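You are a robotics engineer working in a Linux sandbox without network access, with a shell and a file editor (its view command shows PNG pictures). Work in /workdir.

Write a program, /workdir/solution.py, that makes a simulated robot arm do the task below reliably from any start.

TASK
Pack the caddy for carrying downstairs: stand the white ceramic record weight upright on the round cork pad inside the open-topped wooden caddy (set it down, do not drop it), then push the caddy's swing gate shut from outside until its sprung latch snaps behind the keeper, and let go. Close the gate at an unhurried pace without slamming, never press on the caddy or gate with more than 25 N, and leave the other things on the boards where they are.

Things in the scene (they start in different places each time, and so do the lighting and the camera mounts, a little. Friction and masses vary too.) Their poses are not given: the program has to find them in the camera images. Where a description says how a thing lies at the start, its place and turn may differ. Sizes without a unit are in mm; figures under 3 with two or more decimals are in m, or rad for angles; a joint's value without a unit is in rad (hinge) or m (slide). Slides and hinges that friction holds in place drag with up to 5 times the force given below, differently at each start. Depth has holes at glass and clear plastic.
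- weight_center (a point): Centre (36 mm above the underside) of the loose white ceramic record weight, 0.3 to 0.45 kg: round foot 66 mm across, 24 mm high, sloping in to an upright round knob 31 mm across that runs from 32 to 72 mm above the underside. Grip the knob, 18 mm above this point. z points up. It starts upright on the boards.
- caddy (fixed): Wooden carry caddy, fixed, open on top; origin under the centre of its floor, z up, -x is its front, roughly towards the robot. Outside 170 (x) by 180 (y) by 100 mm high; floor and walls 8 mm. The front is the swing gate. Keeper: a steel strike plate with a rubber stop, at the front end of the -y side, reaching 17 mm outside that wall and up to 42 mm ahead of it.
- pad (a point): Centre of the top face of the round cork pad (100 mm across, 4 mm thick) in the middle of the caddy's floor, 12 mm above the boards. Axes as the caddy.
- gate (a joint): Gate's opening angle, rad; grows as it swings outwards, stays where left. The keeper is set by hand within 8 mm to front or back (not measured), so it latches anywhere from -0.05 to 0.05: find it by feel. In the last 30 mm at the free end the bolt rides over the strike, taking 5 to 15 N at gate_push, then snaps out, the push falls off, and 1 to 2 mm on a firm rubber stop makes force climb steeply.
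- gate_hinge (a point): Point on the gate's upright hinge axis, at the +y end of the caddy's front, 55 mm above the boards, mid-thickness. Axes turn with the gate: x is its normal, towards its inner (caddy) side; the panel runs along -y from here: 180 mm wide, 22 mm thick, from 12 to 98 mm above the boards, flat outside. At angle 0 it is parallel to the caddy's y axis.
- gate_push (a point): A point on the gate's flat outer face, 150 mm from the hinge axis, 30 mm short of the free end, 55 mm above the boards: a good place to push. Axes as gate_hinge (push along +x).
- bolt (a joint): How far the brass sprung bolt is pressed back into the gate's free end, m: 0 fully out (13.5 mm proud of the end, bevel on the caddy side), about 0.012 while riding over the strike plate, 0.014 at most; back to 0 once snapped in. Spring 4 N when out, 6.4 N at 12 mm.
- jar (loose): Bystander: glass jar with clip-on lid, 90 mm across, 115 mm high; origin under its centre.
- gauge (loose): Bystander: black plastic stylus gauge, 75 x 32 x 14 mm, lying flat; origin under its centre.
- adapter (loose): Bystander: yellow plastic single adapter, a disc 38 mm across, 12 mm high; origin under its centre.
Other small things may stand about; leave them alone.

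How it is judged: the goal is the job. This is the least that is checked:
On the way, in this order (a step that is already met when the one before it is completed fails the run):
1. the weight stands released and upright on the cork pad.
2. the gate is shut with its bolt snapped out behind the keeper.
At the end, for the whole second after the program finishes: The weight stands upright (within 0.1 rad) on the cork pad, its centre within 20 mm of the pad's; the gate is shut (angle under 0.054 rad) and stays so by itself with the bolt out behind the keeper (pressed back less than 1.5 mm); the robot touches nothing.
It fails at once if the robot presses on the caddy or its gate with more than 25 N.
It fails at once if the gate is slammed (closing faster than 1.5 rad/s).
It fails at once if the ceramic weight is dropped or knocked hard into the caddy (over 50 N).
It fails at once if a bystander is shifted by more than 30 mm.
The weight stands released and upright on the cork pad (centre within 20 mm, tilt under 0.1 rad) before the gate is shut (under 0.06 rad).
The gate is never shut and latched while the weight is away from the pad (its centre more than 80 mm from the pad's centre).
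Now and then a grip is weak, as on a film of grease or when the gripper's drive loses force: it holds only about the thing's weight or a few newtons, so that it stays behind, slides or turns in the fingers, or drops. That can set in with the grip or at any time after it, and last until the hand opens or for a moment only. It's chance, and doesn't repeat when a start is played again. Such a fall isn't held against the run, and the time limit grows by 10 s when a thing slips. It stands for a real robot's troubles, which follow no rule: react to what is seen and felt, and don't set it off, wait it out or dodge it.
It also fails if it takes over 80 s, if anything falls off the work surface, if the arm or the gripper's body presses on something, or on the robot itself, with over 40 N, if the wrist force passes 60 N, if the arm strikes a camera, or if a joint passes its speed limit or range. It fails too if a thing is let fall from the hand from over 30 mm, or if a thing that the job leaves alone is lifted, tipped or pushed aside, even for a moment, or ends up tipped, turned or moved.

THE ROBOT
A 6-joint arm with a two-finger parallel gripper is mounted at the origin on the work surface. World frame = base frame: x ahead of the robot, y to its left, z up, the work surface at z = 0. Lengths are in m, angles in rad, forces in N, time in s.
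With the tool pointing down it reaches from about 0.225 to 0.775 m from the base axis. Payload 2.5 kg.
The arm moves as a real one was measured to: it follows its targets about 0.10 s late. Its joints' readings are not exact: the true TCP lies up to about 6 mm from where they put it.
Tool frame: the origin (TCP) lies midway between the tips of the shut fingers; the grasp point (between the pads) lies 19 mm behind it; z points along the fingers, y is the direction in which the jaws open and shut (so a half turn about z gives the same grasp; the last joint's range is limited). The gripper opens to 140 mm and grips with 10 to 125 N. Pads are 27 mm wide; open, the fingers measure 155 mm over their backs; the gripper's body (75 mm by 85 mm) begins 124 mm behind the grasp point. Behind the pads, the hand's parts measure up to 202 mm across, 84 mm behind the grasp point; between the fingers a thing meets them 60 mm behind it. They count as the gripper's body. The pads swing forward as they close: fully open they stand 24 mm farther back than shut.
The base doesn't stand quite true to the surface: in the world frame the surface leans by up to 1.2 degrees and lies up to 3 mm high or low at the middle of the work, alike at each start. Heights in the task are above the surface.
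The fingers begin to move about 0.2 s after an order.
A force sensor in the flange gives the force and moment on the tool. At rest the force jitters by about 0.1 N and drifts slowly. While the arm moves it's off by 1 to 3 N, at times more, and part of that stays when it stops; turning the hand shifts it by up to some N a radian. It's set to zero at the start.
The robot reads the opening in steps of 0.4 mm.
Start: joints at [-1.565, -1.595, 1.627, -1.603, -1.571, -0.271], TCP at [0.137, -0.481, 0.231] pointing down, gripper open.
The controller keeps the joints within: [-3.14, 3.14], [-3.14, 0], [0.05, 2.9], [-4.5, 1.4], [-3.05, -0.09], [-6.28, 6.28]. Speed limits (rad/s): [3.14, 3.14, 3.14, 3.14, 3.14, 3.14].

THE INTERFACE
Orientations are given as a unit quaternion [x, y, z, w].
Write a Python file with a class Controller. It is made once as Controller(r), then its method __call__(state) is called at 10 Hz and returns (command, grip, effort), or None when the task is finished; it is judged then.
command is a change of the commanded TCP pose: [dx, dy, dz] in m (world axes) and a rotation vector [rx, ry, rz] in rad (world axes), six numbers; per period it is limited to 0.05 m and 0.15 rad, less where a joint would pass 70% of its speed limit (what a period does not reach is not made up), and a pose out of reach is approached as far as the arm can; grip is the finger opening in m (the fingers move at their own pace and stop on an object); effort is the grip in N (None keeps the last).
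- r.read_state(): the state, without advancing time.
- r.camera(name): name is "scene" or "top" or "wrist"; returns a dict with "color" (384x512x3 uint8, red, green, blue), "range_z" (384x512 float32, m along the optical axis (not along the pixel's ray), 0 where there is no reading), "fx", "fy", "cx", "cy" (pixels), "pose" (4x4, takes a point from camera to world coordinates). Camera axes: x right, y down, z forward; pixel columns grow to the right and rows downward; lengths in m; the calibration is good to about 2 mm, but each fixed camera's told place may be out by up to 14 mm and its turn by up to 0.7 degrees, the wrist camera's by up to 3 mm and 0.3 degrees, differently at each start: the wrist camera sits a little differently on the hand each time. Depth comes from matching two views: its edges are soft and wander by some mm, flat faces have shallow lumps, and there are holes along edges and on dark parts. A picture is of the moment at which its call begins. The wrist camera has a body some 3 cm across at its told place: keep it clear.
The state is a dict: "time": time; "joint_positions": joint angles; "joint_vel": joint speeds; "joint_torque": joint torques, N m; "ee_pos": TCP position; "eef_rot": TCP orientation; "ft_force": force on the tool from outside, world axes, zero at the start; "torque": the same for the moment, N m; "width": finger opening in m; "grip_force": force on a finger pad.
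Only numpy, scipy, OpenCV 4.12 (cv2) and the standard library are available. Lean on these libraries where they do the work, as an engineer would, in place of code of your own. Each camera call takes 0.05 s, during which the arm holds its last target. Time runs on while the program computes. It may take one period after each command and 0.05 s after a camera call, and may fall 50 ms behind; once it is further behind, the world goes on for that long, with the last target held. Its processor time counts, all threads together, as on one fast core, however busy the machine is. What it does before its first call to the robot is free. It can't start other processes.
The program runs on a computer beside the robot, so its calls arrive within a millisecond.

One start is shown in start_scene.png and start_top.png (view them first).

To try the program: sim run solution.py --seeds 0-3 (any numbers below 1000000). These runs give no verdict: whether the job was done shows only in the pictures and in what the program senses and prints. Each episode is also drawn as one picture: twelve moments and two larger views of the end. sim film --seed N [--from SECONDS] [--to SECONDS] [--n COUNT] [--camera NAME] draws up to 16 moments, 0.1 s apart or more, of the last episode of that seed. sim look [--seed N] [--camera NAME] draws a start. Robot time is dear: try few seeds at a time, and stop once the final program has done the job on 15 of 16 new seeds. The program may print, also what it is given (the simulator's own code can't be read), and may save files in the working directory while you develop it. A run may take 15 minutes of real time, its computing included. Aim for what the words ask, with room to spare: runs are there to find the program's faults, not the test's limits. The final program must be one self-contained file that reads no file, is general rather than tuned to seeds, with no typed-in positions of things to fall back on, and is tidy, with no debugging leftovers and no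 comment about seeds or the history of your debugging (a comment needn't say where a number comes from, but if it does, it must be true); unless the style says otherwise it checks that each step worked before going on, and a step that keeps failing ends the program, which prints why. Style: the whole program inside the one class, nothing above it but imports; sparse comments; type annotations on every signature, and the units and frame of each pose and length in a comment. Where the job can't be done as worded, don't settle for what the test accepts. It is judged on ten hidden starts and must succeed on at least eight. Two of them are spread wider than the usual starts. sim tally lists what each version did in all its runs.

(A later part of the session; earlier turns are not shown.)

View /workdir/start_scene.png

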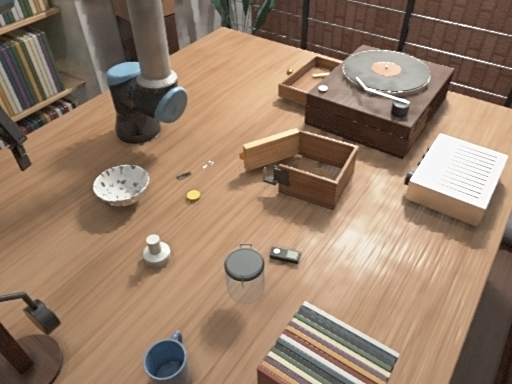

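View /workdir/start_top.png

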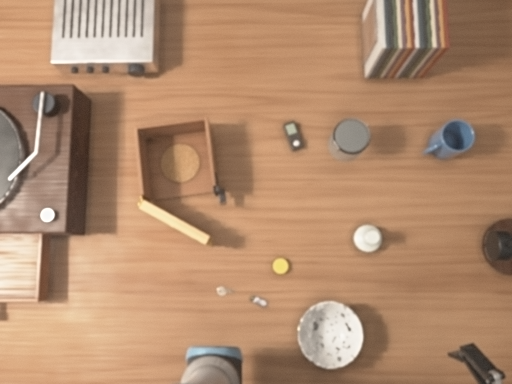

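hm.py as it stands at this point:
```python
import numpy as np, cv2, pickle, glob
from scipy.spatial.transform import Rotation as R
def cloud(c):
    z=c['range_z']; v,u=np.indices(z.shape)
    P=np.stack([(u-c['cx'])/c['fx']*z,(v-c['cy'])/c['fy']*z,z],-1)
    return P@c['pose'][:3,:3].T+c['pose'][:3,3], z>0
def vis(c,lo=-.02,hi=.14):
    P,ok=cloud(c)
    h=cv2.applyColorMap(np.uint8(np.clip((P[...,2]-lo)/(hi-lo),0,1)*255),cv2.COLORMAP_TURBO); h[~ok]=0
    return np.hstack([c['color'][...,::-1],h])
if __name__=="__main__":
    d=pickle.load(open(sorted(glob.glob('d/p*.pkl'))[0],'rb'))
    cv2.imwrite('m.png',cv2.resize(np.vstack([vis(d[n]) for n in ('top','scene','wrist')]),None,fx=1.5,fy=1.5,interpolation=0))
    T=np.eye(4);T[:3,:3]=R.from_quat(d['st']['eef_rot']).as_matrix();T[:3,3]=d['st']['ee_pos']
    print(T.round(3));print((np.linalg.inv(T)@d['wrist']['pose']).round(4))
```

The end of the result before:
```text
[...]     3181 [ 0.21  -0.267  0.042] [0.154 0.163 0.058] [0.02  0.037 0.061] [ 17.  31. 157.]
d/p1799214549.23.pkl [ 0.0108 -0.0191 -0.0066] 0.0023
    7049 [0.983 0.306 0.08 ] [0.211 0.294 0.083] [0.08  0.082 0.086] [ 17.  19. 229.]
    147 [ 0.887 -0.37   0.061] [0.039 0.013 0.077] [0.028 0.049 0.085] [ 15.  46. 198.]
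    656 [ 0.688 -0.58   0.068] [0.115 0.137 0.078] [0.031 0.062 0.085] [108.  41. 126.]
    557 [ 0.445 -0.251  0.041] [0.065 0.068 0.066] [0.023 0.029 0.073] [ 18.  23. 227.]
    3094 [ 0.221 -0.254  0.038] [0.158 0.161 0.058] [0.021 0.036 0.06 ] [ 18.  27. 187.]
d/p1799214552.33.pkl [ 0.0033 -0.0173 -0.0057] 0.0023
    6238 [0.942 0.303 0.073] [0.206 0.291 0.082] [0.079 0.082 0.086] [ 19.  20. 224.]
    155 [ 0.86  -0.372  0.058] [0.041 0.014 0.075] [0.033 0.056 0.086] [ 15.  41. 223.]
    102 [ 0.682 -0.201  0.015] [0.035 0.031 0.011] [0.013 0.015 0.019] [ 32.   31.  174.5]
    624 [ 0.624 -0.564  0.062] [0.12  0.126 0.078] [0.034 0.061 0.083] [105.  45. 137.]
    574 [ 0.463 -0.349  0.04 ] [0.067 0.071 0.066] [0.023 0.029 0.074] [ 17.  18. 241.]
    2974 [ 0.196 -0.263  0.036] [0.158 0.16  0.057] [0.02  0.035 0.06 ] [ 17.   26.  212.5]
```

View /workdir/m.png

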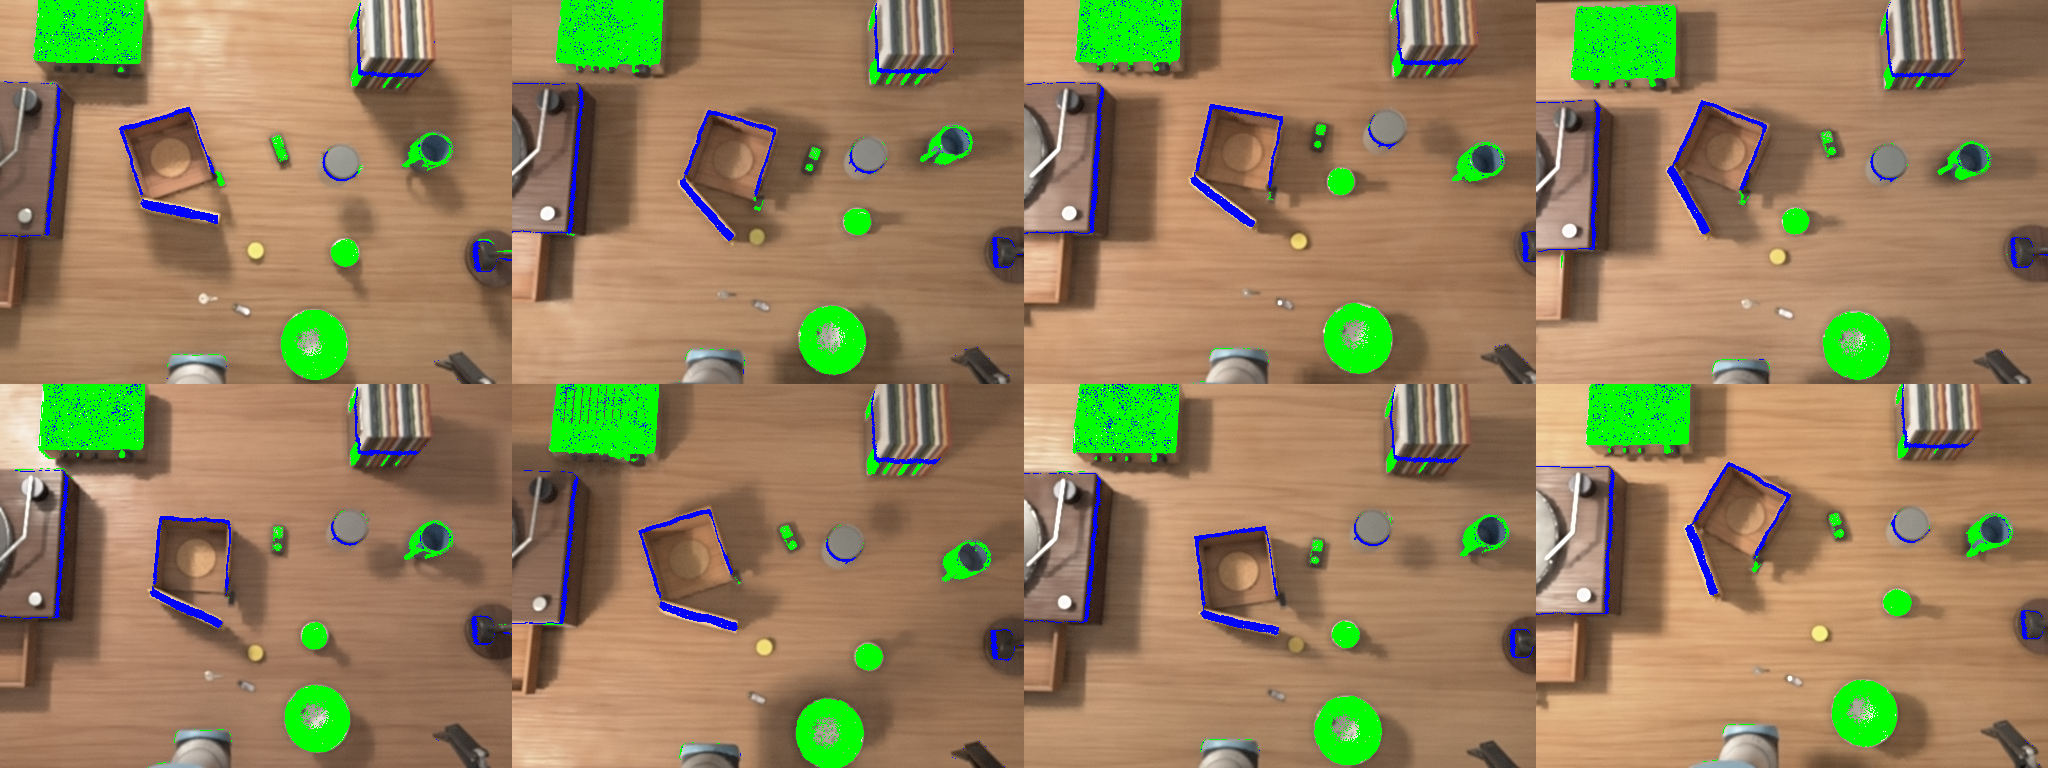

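```bash
cd /workdir; cat > core.py <<'E'
from typing import Callable, Generator, Optional

import cv2
import numpy as np
from scipy.optimize import least_squares
from scipy.spatial.transform import Rotation


class Controller:
    DT = 0.1
    HINGE = np.array([-0.098, 0.090, 0.0])
    PROFILE = np.array([[0, 0], [.033, 0], [.033, .024], [.0155, .032], [.0155, .072], [0, .072]])

    def __init__(self, r: object) -> None:
        self.r = r
        self.state = r.read_state()
        self.pos = np.array(self.state["ee_pos"])
        self.rot = Rotation.from_quat(self.state["eef_rot"])
        self.grip, self.effort = 0.14, 40.0
        self.steps = self.run()

    def __call__(self, state: dict) -> Optional[tuple]:
        self.state = state
        try:
            return next(self.steps, None)
        except RuntimeError as reason:
            print(f"Stopped: {reason}")
            return None

    @staticmethod
    def frame(origin, rot):
        pose = np.eye(4)
        pose[:3, :3], pose[:3, 3] = rot.as_matrix(), origin
        return pose

    @staticmethod
    def out_of(pose, points):
        return np.asarray(points) @ pose[:3, :3].T + pose[:3, 3]

    @staticmethod
    def into(pose, points):
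        return (np.asarray(points) - pose[:3, 3]) @ pose[:3, :3]

    def picture(self, name):
        cam = self.r.camera(name)
        depth = cam["range_z"]
        v, u = np.indices(depth.shape)
        rays = np.dstack([(u - cam["cx"]) / cam["fx"], (v - cam["cy"]) / cam["fy"], np.ones(depth.shape)])
        hsv = cv2.cvtColor(cam["color"], cv2.COLOR_RGB2HSV)
        valid = depth > 0
        white = valid & (hsv[..., 1] < 70) & (hsv[..., 2] > 90)
        return self.out_of(cam["pose"], rays * depth[..., None]), valid, white

    def fit_boards(self, points):
        points = points[::41]
        points = points[np.abs(points[:, 2]) < 0.05]
        design = np.c_[points[:, :2], np.ones(len(points))]
        picks = np.random.default_rng(0).integers(len(points), size=(80, 3))
        planes = (np.linalg.pinv(design[picks]) @ points[picks, 2:])[..., 0]
        plane = planes[(np.abs(planes @ design.T - points[:, 2]) < 0.002).sum(1).argmax()]
        for _ in range(3):
            near = np.abs(design @ plane - points[:, 2]) < 0.003
            plane = np.linalg.lstsq(design[near], points[near, 2], rcond=None)[0]
        return self.frame([0, 0, plane[2]], Rotation.from_rotvec([plane[1], -plane[0], 0]))

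    def search_caddy(self, points):
        cell, size = 0.004, 400
        corner = np.array([-0.4, -0.8])
        index = np.floor((points[:, :2] - corner) / cell).astype(int)
        inside = ((index >= 0) & (index < size)).all(1)
        rim, tall = np.zeros((2, size, size), np.float32)
        rim[tuple(index[inside & (np.abs(points[:, 2] - 0.098) < 0.012)].T)] = 1
        tall[tuple(index[inside & (points[:, 2] > 0.04)].T)] = 1
        rim = cv2.dilate(rim, np.ones((3, 3)))
        gx, gy = np.mgrid[-32:33, -32:33] * cell
        best = (0.0, 0.0, 0.0, 0.0)
        for yaw in np.radians(np.arange(-75, 76, 5)):
            x, y = gx * np.cos(yaw) + gy * np.sin(yaw), np.abs(gy * np.cos(yaw) - gx * np.sin(yaw))
            walls = (np.abs(x) < 0.085) & (y < 0.09) & ((x > 0.077) | (y > 0.082))
            floor = (np.abs(x) < 0.06) & (y < 0.065)
            score = (cv2.filter2D(rim, -1, np.float32(walls / walls.sum()))
                     - cv2.filter2D(tall, -1, np.float32(floor / floor.sum())))
            _, peak, _, (col, row) = cv2.minMaxLoc(score)
            best = max(best, (peak, *(corner + (np.array([row, col]) + 0.5) * cell), yaw))
        print("caddy score", best)
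        return self.frame([best[1], best[2], 0], Rotation.from_euler("z", best[3]))

    def step(self, pos, rot):
        command = np.r_[pos - self.pos, (rot * self.rot.inv()).as_rotvec()]
        self.pos, self.rot = np.array(pos), rot
        yield command, self.grip, self.effort

    def wait(self, seconds):
        for _ in range(round(seconds / self.DT)):
            yield from self.step(self.pos, self.rot)

    def move(self, pos, rot=None, speed=0.25):
        start, start_rot = self.pos, self.rot
        turn = np.zeros(3) if rot is None else (rot * start_rot.inv()).as_rotvec()
        way = np.linalg.norm(pos - start)
        seconds = max(way / speed, np.linalg.norm(turn) / 0.7, 2.2 * np.sqrt(way), 0.3)
        count = int(np.ceil(seconds / self.DT))
        for share in (1 - np.cos(np.linspace(0, np.pi, count + 1)[1:])) / 2:
            yield from self.step(start + share * (pos - start), Rotation.from_rotvec(share * turn) * start_rot)

    @staticmethod
    def down(yaw):
        return Rotation.from_euler("xz", [np.pi, yaw])

    def run(self):
        pts, valid, white = self.picture("top")
        boards = self.fit_boards(pts[valid])
        loc = self.into(boards, pts)
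        caddy = boards @ self.search_caddy(loc[valid])
        n, lab, st, _ = cv2.connectedComponentsWithStats(np.uint8(white & (loc[..., 2] > .012) & (loc[..., 2] < .09)))
        for i in range(1, n):
            q = loc[lab == i]
            if len(q) > 200 and (abs(np.ptp(q, axis=0) - .067) < .015).all():
                w = q[q[:, 2] > .06].mean(0)
        p = self.out_of(caddy, [-0.03, 0, 0]); p[2] = 0.25
        yield from self.move(p, self.down(np.arctan2(caddy[1, 0], caddy[0, 0])))
        yield from self.wait(0.8)
        self.picture("wrist")
        yield from self.move(np.r_[w[:2], 0.17], self.down(np.arctan2(w[1], w[0])))
        yield from self.wait(0.8)
        self.picture("wrist")
E
cat > tail.py <<'E'

import pickle as _pk, time as _tm
_Base = Controller
class _R:
    def __init__(s, r, log): s.r, s.log = r, log
    def read_state(s): return s.r.read_state()
    def camera(s, n):
        c = s.r.camera(n); s.log['cams'].append((n, s.r.read_state()['time'], c)); return c
class Controller(_Base):
    def __init__(s, r):
        s.log = {'cams': [], 'st': []}; s.fn = f"/workdir/d/r{_tm.time():.2f}.pkl"
        super().__init__(_R(r, s.log))
    def __call__(s, st):
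        out = None
        try:
            out = super().__call__(st)
            s.log['st'].append(dict(st, cmd=s.pos.copy(), cmdrot=s.rot.as_quat(), g=s.grip))
            return out
        finally:
            if out is None or len(s.log['st']) % 100000 == 0:
                s.log['vars'] = {k: v for k, v in vars(s).items() if isinstance(v, (np.ndarray, float))}
                _pk.dump(s.log, open(s.fn, 'wb')); print(s.fn)
E
cat core.py tail.py > dev.py; sim run dev.py --seeds 0-2
```

```text
seed 0: ran (7.87 s, 0.53 s of it while the program computed)
  peaks (forces smoothed over 0.04 s; joint_speed as a share of its limit): {'wrist_N': 1.13, 'joint_speed': 0.28}
  printed:
    caddy score (1.0, np.float64(0.65), np.float64(-0.018000000000000016), np.float64(-0.2617993877991494))
    /workdir/d/r1799214608.30.pkl
seed 1: ran (8.67 s, 0.52 s of it while the program computed)
  peaks (forces smoothed over 0.04 s; joint_speed as a share of its limit): {'wrist_N': 0.88, 'joint_speed': 0.3}
  printed:
    caddy score (1.0, np.float64(0.646), np.float64(0.10599999999999998), np.float64(0.3490658503988659))
    /workdir/d/r1799214608.29.pkl
seed 2: ran (7.56 s, 0.41 s of it while the program computed)
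  peaks (forces smoothed over 0.04 s; joint_speed as a share of its limit): {'wrist_N': 1.3, 'joint_speed': 0.28}
  printed:
    caddy score (1.0, np.float64(0.67), np.float64(0.014000000000000012), np.float64(-0.17453292519943295))
    /workdir/d/r1799214608.42.pkl
seed 0 drawn, picture: /workdir/pics/film_11_0.png
seed 1 drawn, picture: /workdir/pics/film_11_1.png
seed 2 drawn, picture: /workdir/pics/film_11_2.png
3 run
```

```bash
cd /workdir; cat > t2.py <<'E'
from hm import *
from core import Controller as C
rows=[];bev=[]
class F:
    def camera(s,n): return s.c
o=C.__new__(C); o.r=F()
for f in sorted(glob.glob('d/r*.pkl'))[:3]:
    L=pickle.load(open(f,'rb'))
    rows.append(np.hstack([vis(c) for n,t,c in L['cams'][1:]]))
    for n,t,c in L['cams']:
        o.r.c=c; p,v,w=o.picture(n); B=o.fit_boards(p[v]); print(n,B[:3,2].round(4),B[2,3].round(4))
    o.r.c=L['cams'][1][2]; p,v,w=o.picture(n); B=o.fit_boards(p[v]); q=o.into(B,p[v]); K=o.search_caddy(q); q=o.into(K,q)
    im=np.zeros((680,680,3),np.uint8); q=q[(q[:,2]>.02)&(q[:,2]<.12)]; q=q[np.argsort(q[:,2])]
    ij=np.int32([240,340]-q[:,:2]*2000); k=((ij>0)&(ij<679)).all(1)
    col=cv2.applyColorMap(np.uint8(q[:,2]/.12*255)[:,None],cv2.COLORMAP_TURBO)[:,0]
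    for a in(0,1):
      for b in (0,1): im[ij[k,0]+a,ij[k,1]+b]=col[k]
    cv2.rectangle(im,(160,70),(520,410),(255,255,255)); bev.append(im)
    for s in L['st'][::4]: print(round(s['time'],2),((s['ee_pos']-s['cmd'])*1000).round(1),s['ft_force'].round(1)) if f==sorted(glob.glob('d/r*.pkl'))[0] else 0
cv2.imwrite('m.png',np.vstack(rows+[np.pad(np.hstack(bev),((0,0),(0,8),(0,0)))]))
E
python3 t2.py
```

View /workdir/m.png

```text
top [-0.0072  0.0071  0.9999] -0.0149
wrist [-0.      0.012   0.9999] -0.0003
wrist [-0.0073  0.0057  1.    ] -0.0011
caddy score (0.8843398094177246, np.float64(0.654), np.float64(0.10599999999999998), np.float64(0.3490658503988659))
0.0 [-1.2 -1.5 -0. ] [0. 0. 0.]
0.97 [-17.9 -21.4  -0.8] [ 0.1 -0.2 -0.2]
1.37 [-32.9 -39.8  -1.3] [1.2 0.9 1. ]
1.77 [-42.5 -51.9  -1.6] [0.4 2.3 0.2]
2.17 [-45.4 -55.6  -1.7] [ 3.   4.3 -1. ]
2.57 [-41.1 -50.2  -1.4] [ 2.2  5.9 -1.1]
2.97 [-30.  -36.5  -1. ] [0.7 7.3 0.2]
3.37 [-13.9 -16.9  -0.6] [ 0.5  8.1 -0.5]
3.77 [-0.2 -0.2 -0.1] [ 0.8  8.9 -0.6]
4.17 [-0.  0. -0.] [ 0.4  8.6 -0.5]
4.62 [4.6 9.7 1.8] [0.8 8.7 0.1]
5.02 [20.9 43.7  8.3] [1.5 8.2 1.3]
5.42 [29.5 61.3 11.7] [ 2.4  6.9 -1.3]
5.82 [26.9 55.7 10.6] [ 1.8  5.6 -0.8]
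6.22 [13.8 28.8  5.4] [2.2 4.5 1.2]
6.62 [0.2 0.4 0. ] [ 2.2  3.3 -0.1]
7.02 [ 0.  0. -0.] [2.6 3.7 0.3]
top [-0.0046  0.0162  0.9999] 0.0062
wrist [-0.0026  0.007   1.    ] -0.0013
wrist [-0.0083  0.0038  1.    ] -0.0008
caddy score (0.8666666746139526, np.float64(0.65), np.float64(-0.018000000000000016), np.float64(-0.2617993877991494))
top [-0.0117  0.014   0.9998] 0.0003
wrist [-0.0017  0.0138  0.9999] -0.0029
wrist [-0.0041  0.0109  0.9999] -0.0031
caddy score (0.8830769062042236, np.float64(0.65), np.float64(0.014000000000000012), np.float64(-0.17453292519943295))
```

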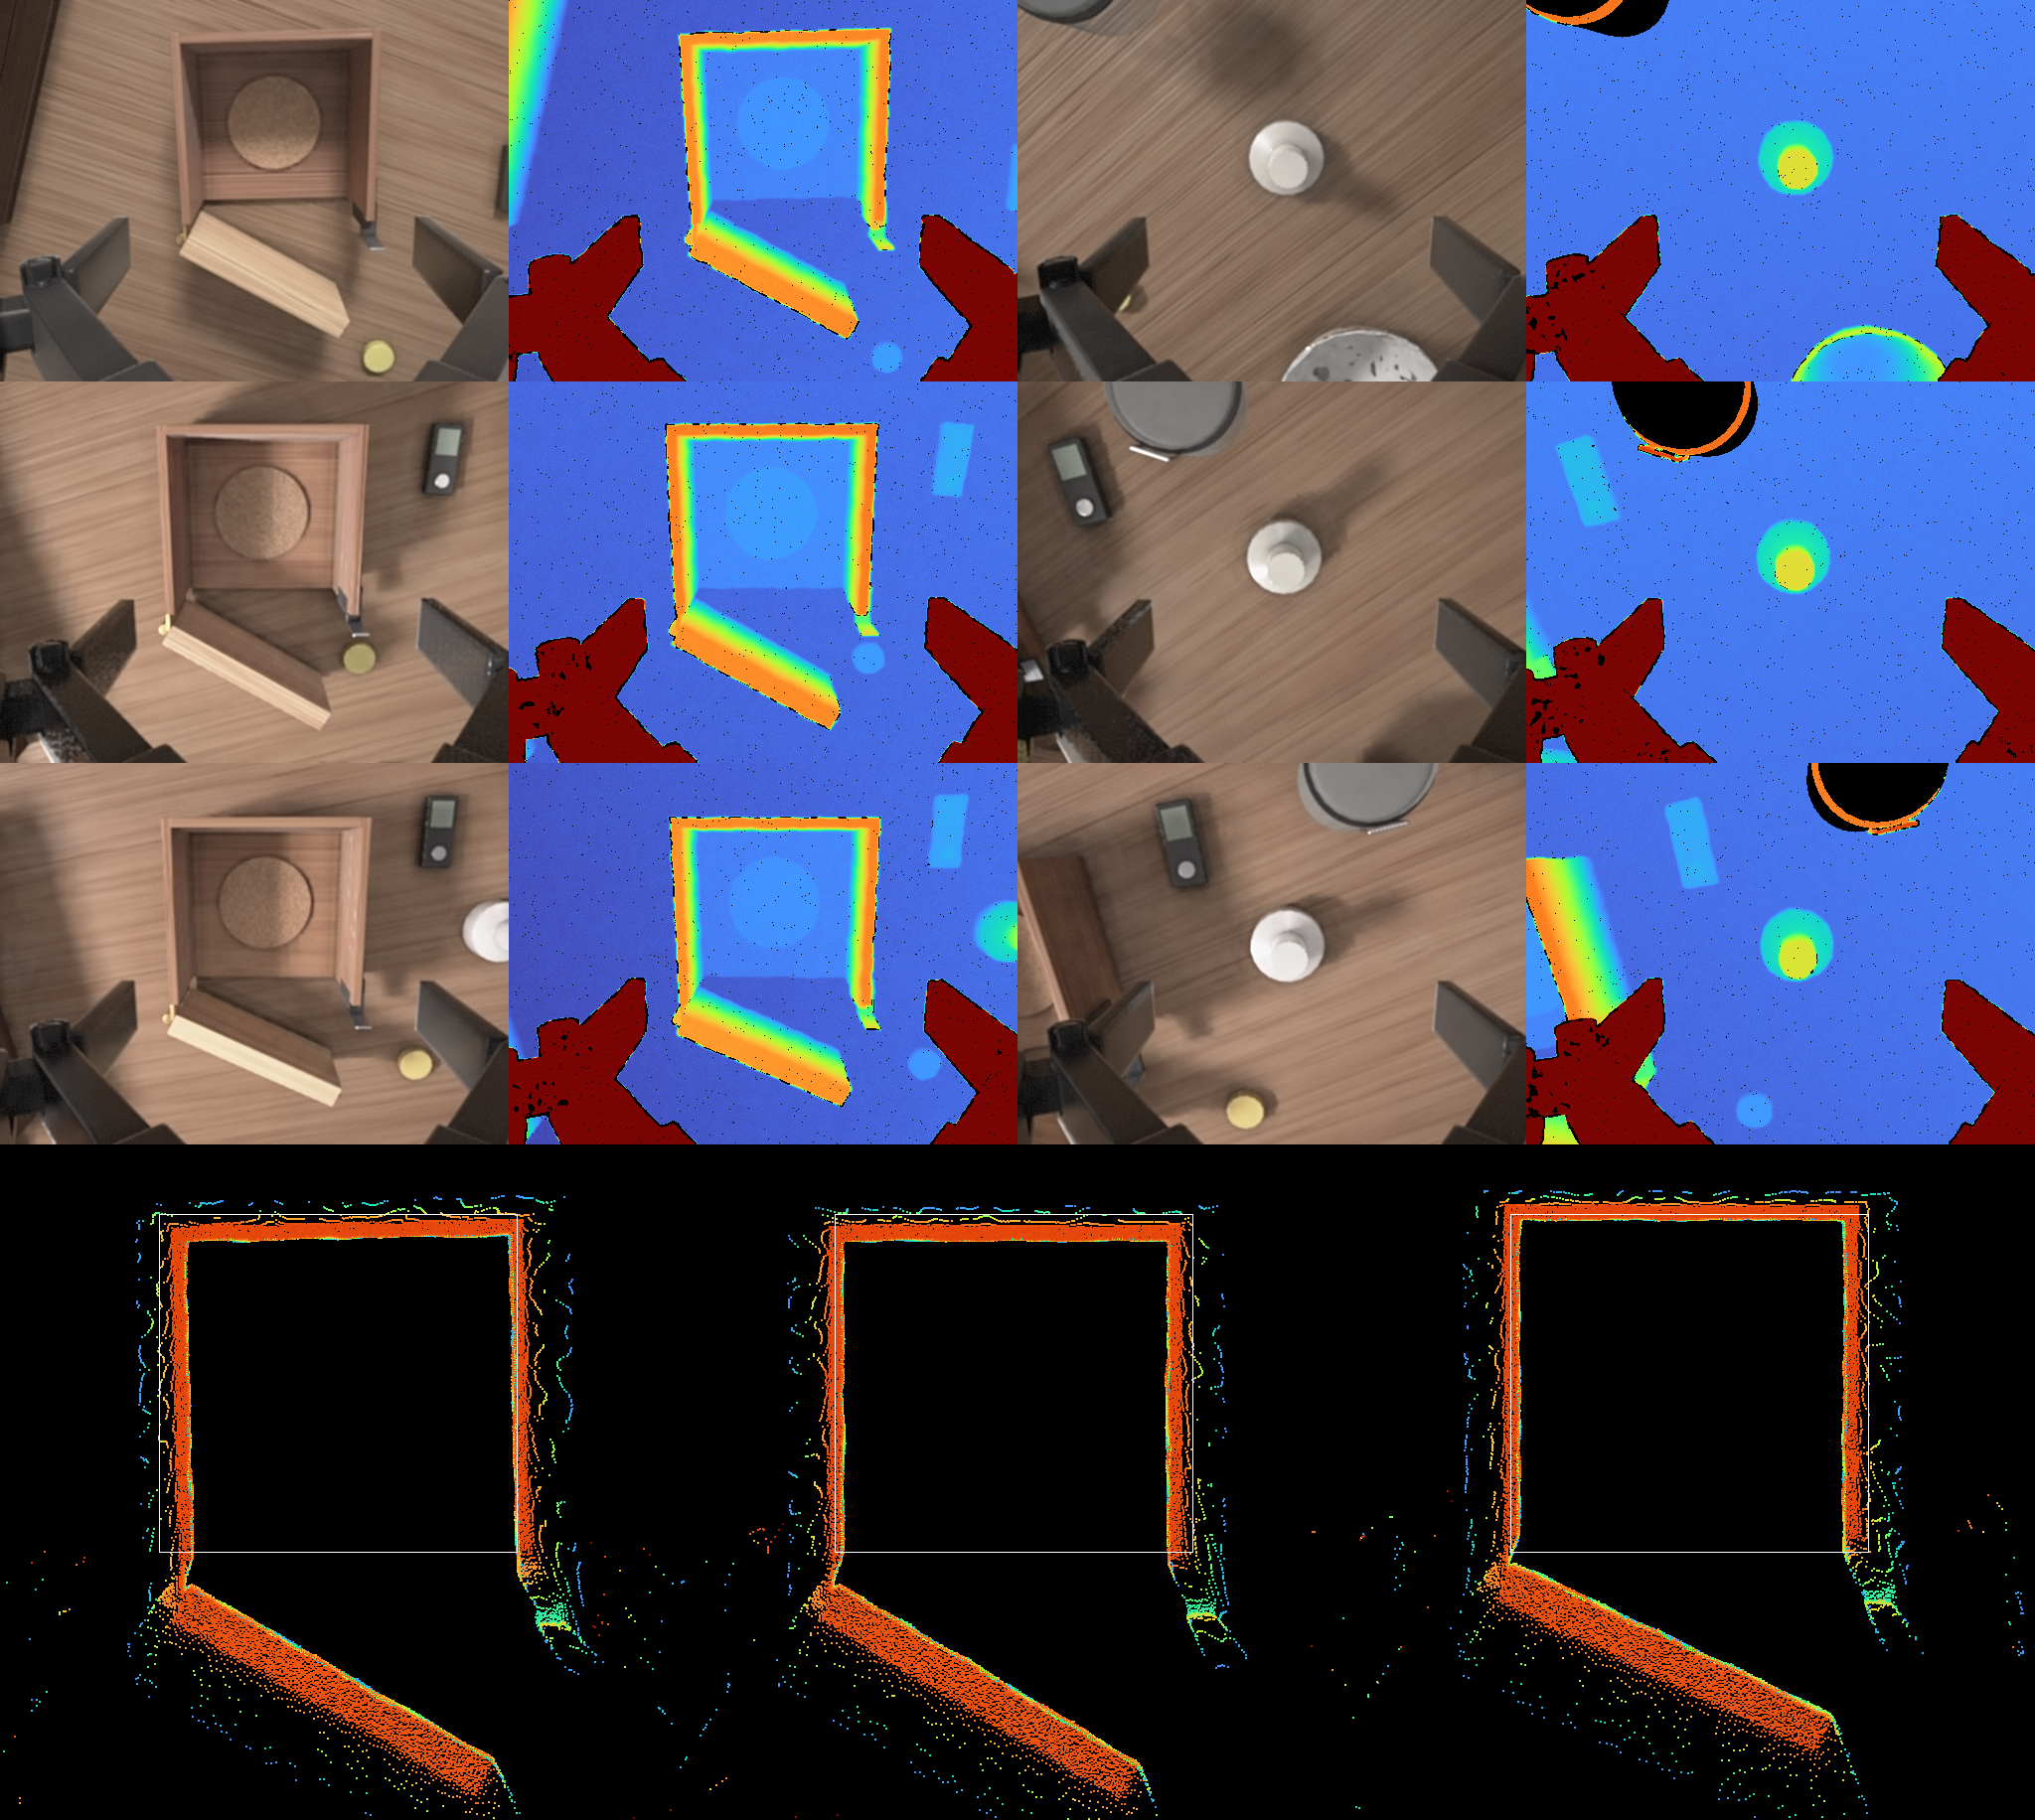

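```bash
cd /workdir; cat > t3.py <<'E'
from hm import *
from core import Controller as C
from scipy.optimize import least_squares
class F:
    def camera(s,n): return s.c
o=C.__new__(C); o.r=F()
def box(p,c,h):
    q=abs(p-c)-h; return np.linalg.norm(np.maximum(q,0),axis=1)+np.minimum(q.max(1),0)
for f in sorted(glob.glob('d/r*.pkl'))[:3]:
    L=pickle.load(open(f,'rb'))
    o.r.c=L['cams'][1][2]; p,v,w=o.picture('w'); B=o.fit_boards(p[v]); q=o.into(B,p[v]); K=o.search_caddy(q); q=o.into(K,q)
    q=q[(q[:,2]>.025)&(q[:,2]<.11)&(abs(q[:,1])<.11)&(q[:,0]<.1)][::5]
    def res(x):
        a=o.into(o.frame([x[0],x[1],0],R.from_euler('z',x[2])),q); b=a.copy(); b[:,1]=abs(b[:,1])
        g=o.into(o.frame([x[4],x[5],0],R.from_euler('z',-x[3])),a)
        return np.min([box(b,[0,.086,.05],[.085,.004,.05]),box(b,[.081,0,.05],[.004,.09,.05]),box(g,[0,-.09,.055],[.011,.09,.043])],0)
    s=least_squares(res,[0,0,0,.5,-.098,.09],loss='cauchy',f_scale=.002,x_scale=[1,1,10,10,1,1]); print(s.x.round(4),np.median(abs(s.fun)))
    x=s.x;a=o.into(o.frame([x[0],x[1],0],R.from_euler('z',x[2])),q);g=o.into(o.frame([x[4],x[5],0],R.from_euler('z',-x[3])),a)
    t=g[(abs(g[:,0])<.008)&(g[:,2]>.093)&(g[:,1]<-.05)]; print(' end',t[:,1].min(), np.median(t[:,2]))
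    t=g[(abs(g[:,0])<.02)&(g[:,2]>.093)&(g[:,1]<-.05)]; print(' thick',np.percentile(t[:,0],[1,99]))
E
python3 t3.py
```

```text
caddy score (0.8843398094177246, np.float64(0.654), np.float64(0.10599999999999998), np.float64(0.3490658503988659))
[-3.700e-03 -4.000e-04  2.170e-02  5.442e-01 -1.037e-01  8.670e-02] 0.0009517148124700142
 end -0.1809484709675339 0.0977347417127351
 thick [-0.01071671  0.01141922]
caddy score (0.8666666746139526, np.float64(0.65), np.float64(-0.018000000000000016), np.float64(-0.2617993877991494))
[-0.0049  0.0044 -0.0006  0.5385 -0.0856  0.0821] 0.0005825736896201035
Traceback (most recent call last):
  File "/workdir/t3.py", line 19, in <module>
    t=g[(abs(g[:,0])<.008)&(g[:,2]>.093)&(g[:,1]<-.05)]; print(' end',t[:,1].min(), np.median(t[:,2]))
                                                                      ~~~~~~~~~~^^
ValueError: zero-size array to reduction operation minimum which has no identity
```

```bash
cd /workdir; python3 - <<'E'
s=open('t3.py').read()
s=s.replace("    s=least_squares(res,[0,0,0,.5,-.098,.09]","""    rim=q[q[:,2]>.094]
    def r1(x):
        a=o.into(o.frame([x[0],x[1],0],R.from_euler('z',x[2])),rim); b=a.copy(); b[:,1]=abs(b[:,1]); g=o.into(o.frame([-.101,.09,0],R.from_euler('z',-x[3])),a)
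        return np.min([box(b,[0,.086,.05],[.085,0,1]),box(b,[.081,0,.05],[0,.09,1]),box(g,[0,-.09,.055],[0,.09,1])],0)
    s1=least_squares(r1,[0,0,0,.5],loss='soft_l1',f_scale=.008); print(s1.x.round(4))
    s=least_squares(res,[*s1.x,-.101,.09]""")
open('t3.py','w').write(s)
E
python3 t3.py
```

```text
caddy score (0.8843398094177246, np.float64(0.654), np.float64(0.10599999999999998), np.float64(0.3490658503988659))
[-0.0044 -0.0062  0.0242  0.5547]
[-0.0035 -0.0064  0.0209  0.5434 -0.1038  0.0927] 0.00043325028346079784
 end -0.1809484709636236 0.0977347417127351
 thick [-0.01071671  0.01141922]
caddy score (0.8666666746139526, np.float64(0.65), np.float64(-0.018000000000000016), np.float64(-0.2617993877991494))
[-5.700e-03  4.600e-03  4.000e-04  5.546e-01]
[-4.900e-03  4.400e-03 -4.000e-04  5.394e-01 -1.047e-01  9.200e-02] 0.0004351352564716318
 end -0.18157695820177097 0.09790927506258167
 thick [-0.01018206  0.0114568 ]
caddy score (0.8830769062042236, np.float64(0.65), np.float64(0.014000000000000012), np.float64(-0.17453292519943295))
[0.0045 0.0044 0.0035 0.4639]
[ 0.0055  0.004  -0.0025  0.4427 -0.1054  0.092 ] 0.00045177269805821325
 end -0.18347906252710094 0.0980941294977597
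 thick [-0.0108468   0.01128928]
```

```bash
cd /workdir; cat > solution.py <<'E'
from typing import Callable, Generator, Optional

import cv2
import numpy as np
from scipy.optimize import least_squares
from scipy.spatial.transform import Rotation


class Controller:
    """Stands the record weight on the caddy's pad, then pushes the gate shut until it latches.

    Units: m, rad, N, s. A pose is a 4x4 matrix from a thing's own frame to the world frame.
    The weight's frame has its origin under the foot and z along the knob. The boards' frame
    is the world frame laid onto the work surface. Motions are generators of commands.
    """

    Steps = Generator[tuple, None, object]

    DT = 0.1  # s, control period
    HINGE = np.array([-0.1045, 0.091, 0.0])  # m, caddy frame; measured in wrist depth images
    PAD = np.array([0.0, 0.0, 0.012])  # m, caddy frame
    # m, the weight's outline as (radius, height) in its own frame
    OUTLINE = np.array([[0, 0], [0.033, 0], [0.033, 0.024], [0.0155, 0.032], [0.0155, 0.072], [0, 0.072]])
    GRASP = 0.038  # m, fingertips above the weight's underside
    OPEN, AJAR = 0.14, 0.066  # m, finger openings for looking and for going round the knob
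    TRAVEL = 0.17  # m, world z of the TCP that clears the caddy and the jar

    def __init__(self, r: object) -> None:
        self.r = r
        self.state = r.read_state()
        self.pos = np.array(self.state["ee_pos"])  # m, world: commanded TCP position
        self.rot = Rotation.from_quat(self.state["eef_rot"])  # world: commanded TCP orientation
        self.grip, self.effort = self.OPEN, 60.0  # m, N
        self.caddy = np.eye(4)  # pose, set by survey()
        self.gate = 0.0  # rad, gate angle as last seen
        self.steps = self.run()

    def __call__(self, state: dict) -> Optional[tuple]:
        self.state = state
        try:
            return next(self.steps, None)
        except RuntimeError as reason:
            self.say(f"giving up: {reason}")
            return None

    def say(self, text: str) -> None:
        print(f"{self.state['time']:5.1f} s  {text}")

    def run(self) -> Steps:
        weight = self.survey()
        yield from self.view_caddy()
        yield from self.pack_weight(weight)
        yield from self.shut_gate()

    # Geometry

    @staticmethod
    def frame(origin: np.ndarray, rot: Rotation) -> np.ndarray:
        pose = np.eye(4)
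        pose[:3, :3], pose[:3, 3] = rot.as_matrix(), origin
        return pose

    @classmethod
    def flat(cls, x: float, y: float, yaw: float) -> np.ndarray:
        return cls.frame([x, y, 0.0], Rotation.from_rotvec([0.0, 0.0, yaw]))

    @staticmethod
    def out_of(pose: np.ndarray, points: np.ndarray) -> np.ndarray:
        return np.asarray(points) @ pose[:3, :3].T + pose[:3, 3]

    @staticmethod
    def into(pose: np.ndarray, points: np.ndarray) -> np.ndarray:
        return (np.asarray(points) - pose[:3, 3]) @ pose[:3, :3]

    @staticmethod
    def swing(start: np.ndarray, end: np.ndarray) -> Rotation:
        return Rotation.align_vectors([end], [start])[0]

    @staticmethod
    def down(yaw: float) -> Rotation:
        return Rotation.from_euler("xz", [np.pi, yaw])

    @staticmethod
    def bearing(vector: np.ndarray) -> float:
        return float(np.arctan2(vector[1], vector[0]))

    def tool(self) -> np.ndarray:
        return self.frame(self.state["ee_pos"], Rotation.from_quat(self.state["eef_rot"]))

    def tilt(self, weight: np.ndarray) -> float:
        return float(np.arccos(np.clip(weight[:3, 2] @ self.caddy[:3, 2], -1, 1)))

    # Vision

    def picture(self, name: str) -> tuple[np.ndarray, np.ndarray, np.ndarray]:
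        """Per pixel: the point (m, world), whether it has depth, whether it is white."""
        cam = self.r.camera(name)
        depth = cam["range_z"]
        v, u = np.indices(depth.shape)
        rays = np.dstack([(u - cam["cx"]) / cam["fx"], (v - cam["cy"]) / cam["fy"], np.ones(depth.shape)])
        hsv = cv2.cvtColor(cam["color"], cv2.COLOR_RGB2HSV)
        valid = depth > 0
        white = valid & (hsv[..., 1] < 70) & (hsv[..., 2] > 110)
        return self.out_of(cam["pose"], rays * depth[..., None]), valid, white

    def fit_boards(self, points: np.ndarray) -> np.ndarray:
        """Pose of the boards from points (m, world), by RANSAC."""
        points = points[::41]
        points = points[np.abs(points[:, 2]) < 0.05]
        if len(points) < 100:
            raise RuntimeError("the boards are not in view")
        design = np.c_[points[:, :2], np.ones(len(points))]
        picks = np.random.default_rng(0).integers(len(points), size=(80, 3))
        planes = (np.linalg.pinv(design[picks]) @ points[picks, 2:])[..., 0]
        plane = planes[(np.abs(planes @ design.T - points[:, 2]) < 0.002).sum(1).argmax()]
        for _ in range(3):
            near = np.abs(design @ plane - points[:, 2]) < 0.003
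            plane = np.linalg.lstsq(design[near], points[near, 2], rcond=None)[0]
        return self.frame([0.0, 0.0, plane[2]], Rotation.from_rotvec([plane[1], -plane[0], 0.0]))

    def search_caddy(self, points: np.ndarray) -> np.ndarray:
        """Rough caddy pose in the boards' frame: three walls round an empty floor in points (m, boards)."""
        cell, size, corner = 0.004, 360, np.array([-0.3, -0.72])  # m, cells, m (boards)
        index = np.floor((points[:, :2] - corner) / cell).astype(int)
        inside = ((index >= 0) & (index < size)).all(1)
        rim, tall = np.zeros((2, size, size), np.float32)
        rim[tuple(index[inside & (np.abs(points[:, 2] - 0.098) < 0.012)].T)] = 1
        tall[tuple(index[inside & (points[:, 2] > 0.04)].T)] = 1
        rim = cv2.GaussianBlur(cv2.dilate(rim, np.ones((3, 3))), (3, 3), 0)
        gx, gy = np.mgrid[-32:33, -32:33] * cell
        best = (0.0, 0.0, 0.0, 0.0)
        for yaw in np.radians(np.arange(-75, 76, 5)):
            x, y = gx * np.cos(yaw) + gy * np.sin(yaw), np.abs(gy * np.cos(yaw) - gx * np.sin(yaw))
            walls = (np.abs(x) < 0.085) & (y < 0.09) & ((x > 0.077) | (y > 0.082))
            floor = (np.abs(x) < 0.06) & (y < 0.065)
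            score = (cv2.filter2D(rim, -1, np.float32(walls / walls.sum()))
                     - cv2.filter2D(tall, -1, np.float32(floor / floor.sum())))
            _, peak, _, (col, row) = cv2.minMaxLoc(score)
            best = max(best, (peak, *(corner + (np.array([row, col]) + 0.5) * cell), yaw))
        if best[0] < 0.6:
            raise RuntimeError("the caddy is not in view")
        return self.flat(*best[1:])

    def caddy_distance(self, points: np.ndarray, gate: float, solid: bool = True) -> np.ndarray:
        """Distance (m) of points (m, caddy frame) from the walls and gate, or from their mid-planes."""
        mirrored = np.c_[points[:, 0], np.abs(points[:, 1]), points[:, 2]]
        panel = self.into(self.flat(*self.HINGE[:2], -gate), points)
        offsets = np.abs([mirrored - [0, 0.086, 0.05], mirrored - [0.081, 0, 0.05], panel - [0, -0.09, 0.055]])
        halves = np.array([[0.085, 0.004, 0.05], [0.004, 0.09, 0.05], [0.011, 0.09, 0.043]])
        if not solid:
            halves = np.array([[0.085, 0, 1], [0, 0.09, 1], [0, 0.09, 1]])
        excess = offsets - halves[:, None]
        return (np.linalg.norm(np.maximum(excess, 0), axis=2) + np.minimum(excess.max(2), 0)).min(0)

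    def fit_caddy(self, points: np.ndarray, boards: np.ndarray) -> None:
        """Refines the caddy's pose and the gate's angle on points (m, world)."""
        rough = np.linalg.inv(boards) @ self.caddy
        rough = boards @ self.flat(rough[0, 3], rough[1, 3], self.bearing(rough[:3, 0]))
        local = self.into(rough, points)
        walls = np.abs(local[:, :2]).max(1) < 0.125
        sweep = np.linalg.norm((local - self.HINGE)[:, :2], axis=1) < 0.2
        local = local[(walls | sweep) & (local[:, 2] > 0.03) & (local[:, 2] < 0.108)]
        local = local[::1 + len(local) // 2500]
        rim = local[local[:, 2] > 0.093]
        if len(rim) < 100:
            raise RuntimeError("the caddy's rim is not in view")
        gate = min(np.arange(-0.1, 2.0, 0.05),
                   key=lambda angle: np.minimum(self.caddy_distance(rim, angle, False), 0.03).sum())
        guess = [0.0, 0.0, 0.0, gate]
        for cloud, solid, scale in ((rim, False, 0.008), (local, True, 0.002)):
            fit = least_squares(lambda p: self.caddy_distance(self.into(self.flat(*p[:3]), cloud), p[3], solid),
                                guess, loss="cauchy", f_scale=scale, x_scale=[1, 1, 10, 10], max_nfev=25)
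            guess = fit.x
        if np.median(np.abs(fit.fun)) > 0.004:
            raise RuntimeError("what is seen does not fit the caddy")
        self.caddy, self.gate = rough @ self.flat(*guess[:3]), float(guess[3])

    def weight_distance(self, pose: np.ndarray, points: np.ndarray) -> np.ndarray:
        """Distance (m) of points (m, world) from the surface of a weight at the pose."""
        local = self.into(pose, points)
        offset = np.c_[np.hypot(local[:, 0], local[:, 1]), local[:, 2]][:, None] - self.OUTLINE[:-1]
        edges = np.diff(self.OUTLINE, axis=0)
        along = np.clip((offset * edges).sum(2) / (edges ** 2).sum(1), 0, 1)
        return np.linalg.norm(offset - along[..., None] * edges, axis=2).min(1)

    def fit_weight(self, guess: np.ndarray, points: np.ndarray) -> tuple[float, np.ndarray]:
        """Mean misfit (m) and pose of the weight on points (m, world), starting from a pose."""
        points = points[::1 + len(points) // 400]

        def pose(p: np.ndarray) -> np.ndarray:
            return guess @ self.frame(p[:3], Rotation.from_rotvec([p[3], p[4], 0.0]))

        fit = least_squares(lambda p: self.weight_distance(pose(p), points), np.zeros(5),
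                            loss="soft_l1", f_scale=0.0015, x_scale=[1, 1, 1, 30, 30], max_nfev=25)
        return float(np.minimum(fit.fun, 0.008).mean()), pose(fit.x)

    def spot_weight(self, points: np.ndarray, white: np.ndarray, boards: np.ndarray) -> Optional[np.ndarray]:
        """Pose of the white blob that best fits the weight, standing or lying, in a picture."""
        height = self.into(boards, points)[..., 2]
        mask = np.uint8(white & (height > 0.016) & (height < 0.092))
        count, labels, stats, _ = cv2.connectedComponentsWithStats(mask)
        best = (0.002, None)
        for label in 1 + np.flatnonzero(stats[1:, cv2.CC_STAT_AREA] > 150):
            blob = points[labels == label]
            low, high = np.percentile(self.into(boards, blob), [2, 98], axis=0)
            if not (0.04 < (high - low)[:2].min() and (high - low)[:2].max() < 0.1 and high[2] > 0.055):
                continue
            x, y = (low + high)[:2] / 2
            fits = [self.fit_weight(boards @ self.frame([x, y, high[2] - 0.072], Rotation.identity()), blob)]
            if fits[0][0] > 0.0015 or self.tilt(fits[0][1]) > 0.15:
                for yaw in np.arange(8) * np.pi / 4:
                    lying = self.frame([-0.03, 0.0, high[2] - 0.033], Rotation.from_euler("y", np.pi / 2))
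                    fits.append(self.fit_weight(boards @ self.flat(x, y, yaw) @ lying, blob))
            best = min([best, *fits], key=lambda fit: fit[0])
        print('   spot', best[0])
        return best[1]

    def survey(self) -> np.ndarray:
        """Finds the caddy roughly from overhead and returns the weight's rough pose."""
        points, valid, white = self.picture("top")
        boards = self.fit_boards(points[valid])
        self.caddy = boards @ self.search_caddy(self.into(boards, points[valid]))
        self.fit_caddy(points[valid], boards)
        weight = self.spot_weight(points, white, boards)
        if weight is None:
            raise RuntimeError("the weight is not in view")
        return weight

    def held_weight(self, expected: np.ndarray) -> Optional[np.ndarray]:
        """Pose of the weight in the tool frame, looked for near the expected one."""
        points, _, white = self.picture("wrist")
        points = self.into(self.tool(), points[white])
        points = points[np.linalg.norm(points - self.out_of(expected, [0, 0, 0.02]), axis=1) < 0.06]
        if len(points) < 300:
            return None
        misfit, pose = self.fit_weight(expected, points)
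        print('   held', len(points), round(misfit, 4), pose[:3, 3].round(4), pose[:3, 2].round(3), self.state['width'], self.state['grip_force'])
        return pose if misfit < 0.003 else None

    # Motion

    def step(self, pos: np.ndarray, rot: Rotation) -> Steps:
        """One period towards a TCP pose (m, world)."""
        command = np.r_[pos - self.pos, (rot * self.rot.inv()).as_rotvec()]
        self.pos, self.rot = np.array(pos), rot
        yield command, self.grip, self.effort

    def wait(self, seconds: float) -> Steps:
        for _ in range(round(seconds / self.DT)):
            yield from self.step(self.pos, self.rot)

    def move(self, pos: np.ndarray, rot: Optional[Rotation] = None, speed: float = 0.25,
             stop: Optional[Callable[[], bool]] = None) -> Steps:
        """Eased straight move to a TCP pose (m, world) at a mean speed (m/s); False if stopped."""
        start, start_rot = self.pos, self.rot
        turn = np.zeros(3) if rot is None else (rot * start_rot.inv()).as_rotvec()
        way = np.linalg.norm(pos - start)
        seconds = max(way / speed, np.linalg.norm(turn) / 0.7, 2.2 * np.sqrt(way), self.DT)
        for share in (1 - np.cos(np.linspace(0, np.pi, int(np.ceil(seconds / self.DT)) + 1)[1:])) / 2:
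            yield from self.step(start + share * (pos - start), Rotation.from_rotvec(share * turn) * start_rot)
            if stop is not None and stop():
                return False
        return True

    def rise(self, z: float) -> Steps:
        """Straight up to z (m, world), if below it."""
        if self.pos[2] < z:
            yield from self.move(np.r_[self.pos[:2], z])

    def force(self) -> np.ndarray:
        return np.array(self.state["ft_force"])

    def view_caddy(self) -> Steps:
        self.grip = self.OPEN
        above = self.out_of(self.caddy, [-0.045, 0.0, 0.25])
        yield from self.move(above, self.down(self.bearing(self.caddy[:3, 0])))
        yield from self.wait(0.4)
        points, valid, white = self.picture("wrist")
        boards = self.fit_boards(points[valid])
        self.fit_caddy(points[valid], boards)
        self.say(f"caddy {self.caddy[:3, 3].round(4)} {self.bearing(self.caddy[:3, 0]):.3f} gate {self.gate:.3f}")
        return self.spot_weight(points, white, boards)

    # The weight

    def pack_weight(self, weight: np.ndarray) -> Steps:
        yaw = self.bearing(weight[:3, 3])
        yield from self.move(np.r_[weight[:2, 3], self.TRAVEL], self.down(yaw))
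        yield from self.wait(0.4)
        points, valid, white = self.picture("wrist")
        weight = self.spot_weight(points, white, self.fit_boards(points[valid]))
        print('   weight', weight[:3, 3].round(4), weight[:3, 2].round(3))
        self.grip = self.AJAR
        tip = self.out_of(weight, [0, 0, self.GRASP])
        yield from self.move(tip + [0, 0, 0.06])
        yield from self.wait(0.3)
        yield from self.move(tip, speed=0.06)
        self.grip = 0.0
        yield from self.wait(1.2)
        held = np.linalg.inv(self.tool()) @ weight
        held = self.held_weight(held)
        yield from self.move(tip + [0, 0, 0.02])
        yield from self.wait(0.3)
        held = self.held_weight(held)
        yield from self.rise(self.TRAVEL)
        pad = self.out_of(self.caddy, self.PAD)
        rot = self.down(self.bearing(self.caddy[:3, 0]))
        yield from self.move(np.r_[pad[:2], self.TRAVEL], rot)
        yield from self.wait(0.3)
        held = self.held_weight(held)
        goal = pad - rot.apply(held[:3, 3])
        yield from self.move(goal + [0, 0, 0.012], speed=0.08)
        yield from self.wait(0.4)
        held = self.held_weight(held)
        rest = self.force()
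        while (self.force() - rest)[2] < 5 and self.pos[2] > goal[2] - 0.01:
            yield from self.step(self.pos - [0, 0, 0.0006], self.rot)
        self.say(f"touch {self.state['ee_pos'] - goal}")
        yield from self.wait(0.4)
        self.grip = self.AJAR
        yield from self.wait(0.8)
        yield from self.rise(self.TRAVEL)
        weight = yield from self.view_caddy()
        print('   placed', self.into(self.caddy, weight[:3, 3]).round(4), self.tilt(weight))

    # The gate

    def push_pose(self, angle: float, facing: float, gap: float = 0.0) -> tuple[np.ndarray, Rotation]:
        """TCP pose (m, world) with the fingertips' edge a gap (m) off the gate at an angle (rad)."""
        panel = self.caddy @ self.flat(*self.HINGE[:2], -angle)
        rot = (Rotation.from_matrix(self.caddy[:3, :3])
               * Rotation.from_euler("xyz", [np.pi, -0.2, -facing]))
        return self.out_of(panel, [-0.011 - gap, -0.15, 0.055]) - rot.apply([0.0135, 0, 0]), rot

    def shut_gate(self) -> Steps:
        self.grip = 0.0
        pos, rot = self.push_pose(self.gate, self.gate, 0.02)
        yield from self.move(np.r_[pos[:2], 0.14], rot)
        yield from self.move(pos, speed=0.1)
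        yield from self.move(*self.push_pose(self.gate, self.gate), speed=0.03)
        for a in np.linspace(self.gate, 0.27, int((self.gate - 0.27) / 0.02) + 2):
            yield from self.step(*self.push_pose(a, np.interp(a, [0.27, self.gate], [0.05, self.gate])))
        yield from self.wait(0.3)
        yield from self.move(*self.push_pose(0.29, 0.05))
        yield from self.wait(0.5)
        self.picture("wrist")
        rest = self.force()
        a = 0.29
        while a > -0.1 and np.linalg.norm(self.force() - rest) < 16:
            a -= 0.004 if a > 0.08 else 0.002
            yield from self.step(*self.push_pose(a, 0.05))
        self.say(f"stopped at {a}")
        yield from self.move(*self.push_pose(a, 0.05, 0.02))
        yield from self.wait(0.3)
        self.picture("wrist")
        yield from self.rise(self.TRAVEL)
        yield from self.view_caddy()
E
cat solution.py tail.py > dev.py; mkdir -p d/old; mv d/r*.pkl d/old; sim run dev.py --seeds 0-1
```

```text
seed 0: ran (40.84 s, 1.19 s of it while the program computed)
  peaks (forces smoothed over 0.04 s; joint_speed as a share of its limit): {'wrist_N': 19.44, 'joint_speed': 0.37}
  printed:
       spot 0.0017518809913663314
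      4.1 s  caddy [ 6.465e-01 -1.200e-02  4.000e-04] -0.263 gate 0.544
       spot 0.002
       spot 0.0006710342133293977
       weight [ 0.4928 -0.3252  0.0045] [-0.015  0.004  1.   ]
       held 8597 0.001 [ 0.0002 -0.0001  0.038 ] [ 0.003 -0.007 -1.   ] 0.029484000000000003 22.73255772228822
       held 8530 0.0009 [ 0.0008 -0.      0.0385] [-0.005 -0.02  -1.   ] 0.027972 59.01063444733154
       held 8160 0.0009 [0.0006 0.0001 0.0383] [ 0.001 -0.017 -1.   ] 0.027972 59.0058008080814
       held 9078 0.001 [0.0006 0.0005 0.0383] [-0.     0.007 -1.   ] 0.027972 59.004570014658384
     16.5 s  touch [-1.05642640e-04  4.07418638e-05  4.05104037e-04]
     19.6 s  caddy [ 6.464e-01 -1.200e-02  3.000e-04] -0.261 gate 0.545
       spot 0.0007732544722323172
       placed [-0.0003  0.002   0.0119] 0.00556894342709215
     36.5 s  stopped at -0.04800000000000029
     39.4 s  caddy [ 6.464e-01 -1.200e-02  3.000e-04] -0.257 gate -0.021
       spot 0.0007660406459465144
    /workdir/d/r1799214787.34.pkl
seed 1: ran (39.66 s, 0.91 s of it while the program computed)
  peaks (forces smoothed over 0.04 s; joint_speed as a share of its limit): {'wrist_N': 19.25, 'joint_speed': 0.39}
  printed:
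       spot 0.0016983202718367984
      4.1 s  caddy [ 0.6527  0.0989 -0.0016] 0.368 gate 0.543
       spot 0.002
       spot 0.000617712797432464
       weight [ 0.4264 -0.3357  0.0037] [-0.011  0.009  1.   ]
       held 8077 0.001 [ 0.0007 -0.0031  0.0383] [-0.001 -0.013 -1.   ] 0.027972 59.87464122619713
       held 8002 0.0013 [ 0.0006 -0.0028  0.0383] [ 0.005 -0.016 -1.   ] 0.027972 59.05977336602518
       held 9087 0.001 [ 0.0005 -0.0025  0.0383] [ 0.011 -0.    -1.   ] 0.027972 59.03591497975867
       held 10384 0.0017 [ 0.0007 -0.0023  0.0386] [ 0.011  0.02  -1.   ] 0.027972 59.03927073144587
     17.5 s  touch [-8.85740813e-05  7.87875426e-05  4.39979211e-04]
     20.6 s  caddy [ 0.6526  0.0987 -0.0015] 0.370 gate 0.546
       spot 0.0006968905245601604
       placed [0.0005 0.0025 0.0115] 0.0153692864987932
     35.4 s  stopped at -0.004000000000000264
     38.2 s  caddy [ 0.6525  0.0987 -0.0015] 0.373 gate 0.020
       spot 0.0007509910409067591
    /workdir/d/r1799214787.34.pkl
seed 0 drawn, picture: /workdir/pics/film_13_0.png
seed 1 drawn, picture: /workdir/pics/film_13_1.png
2 run
```

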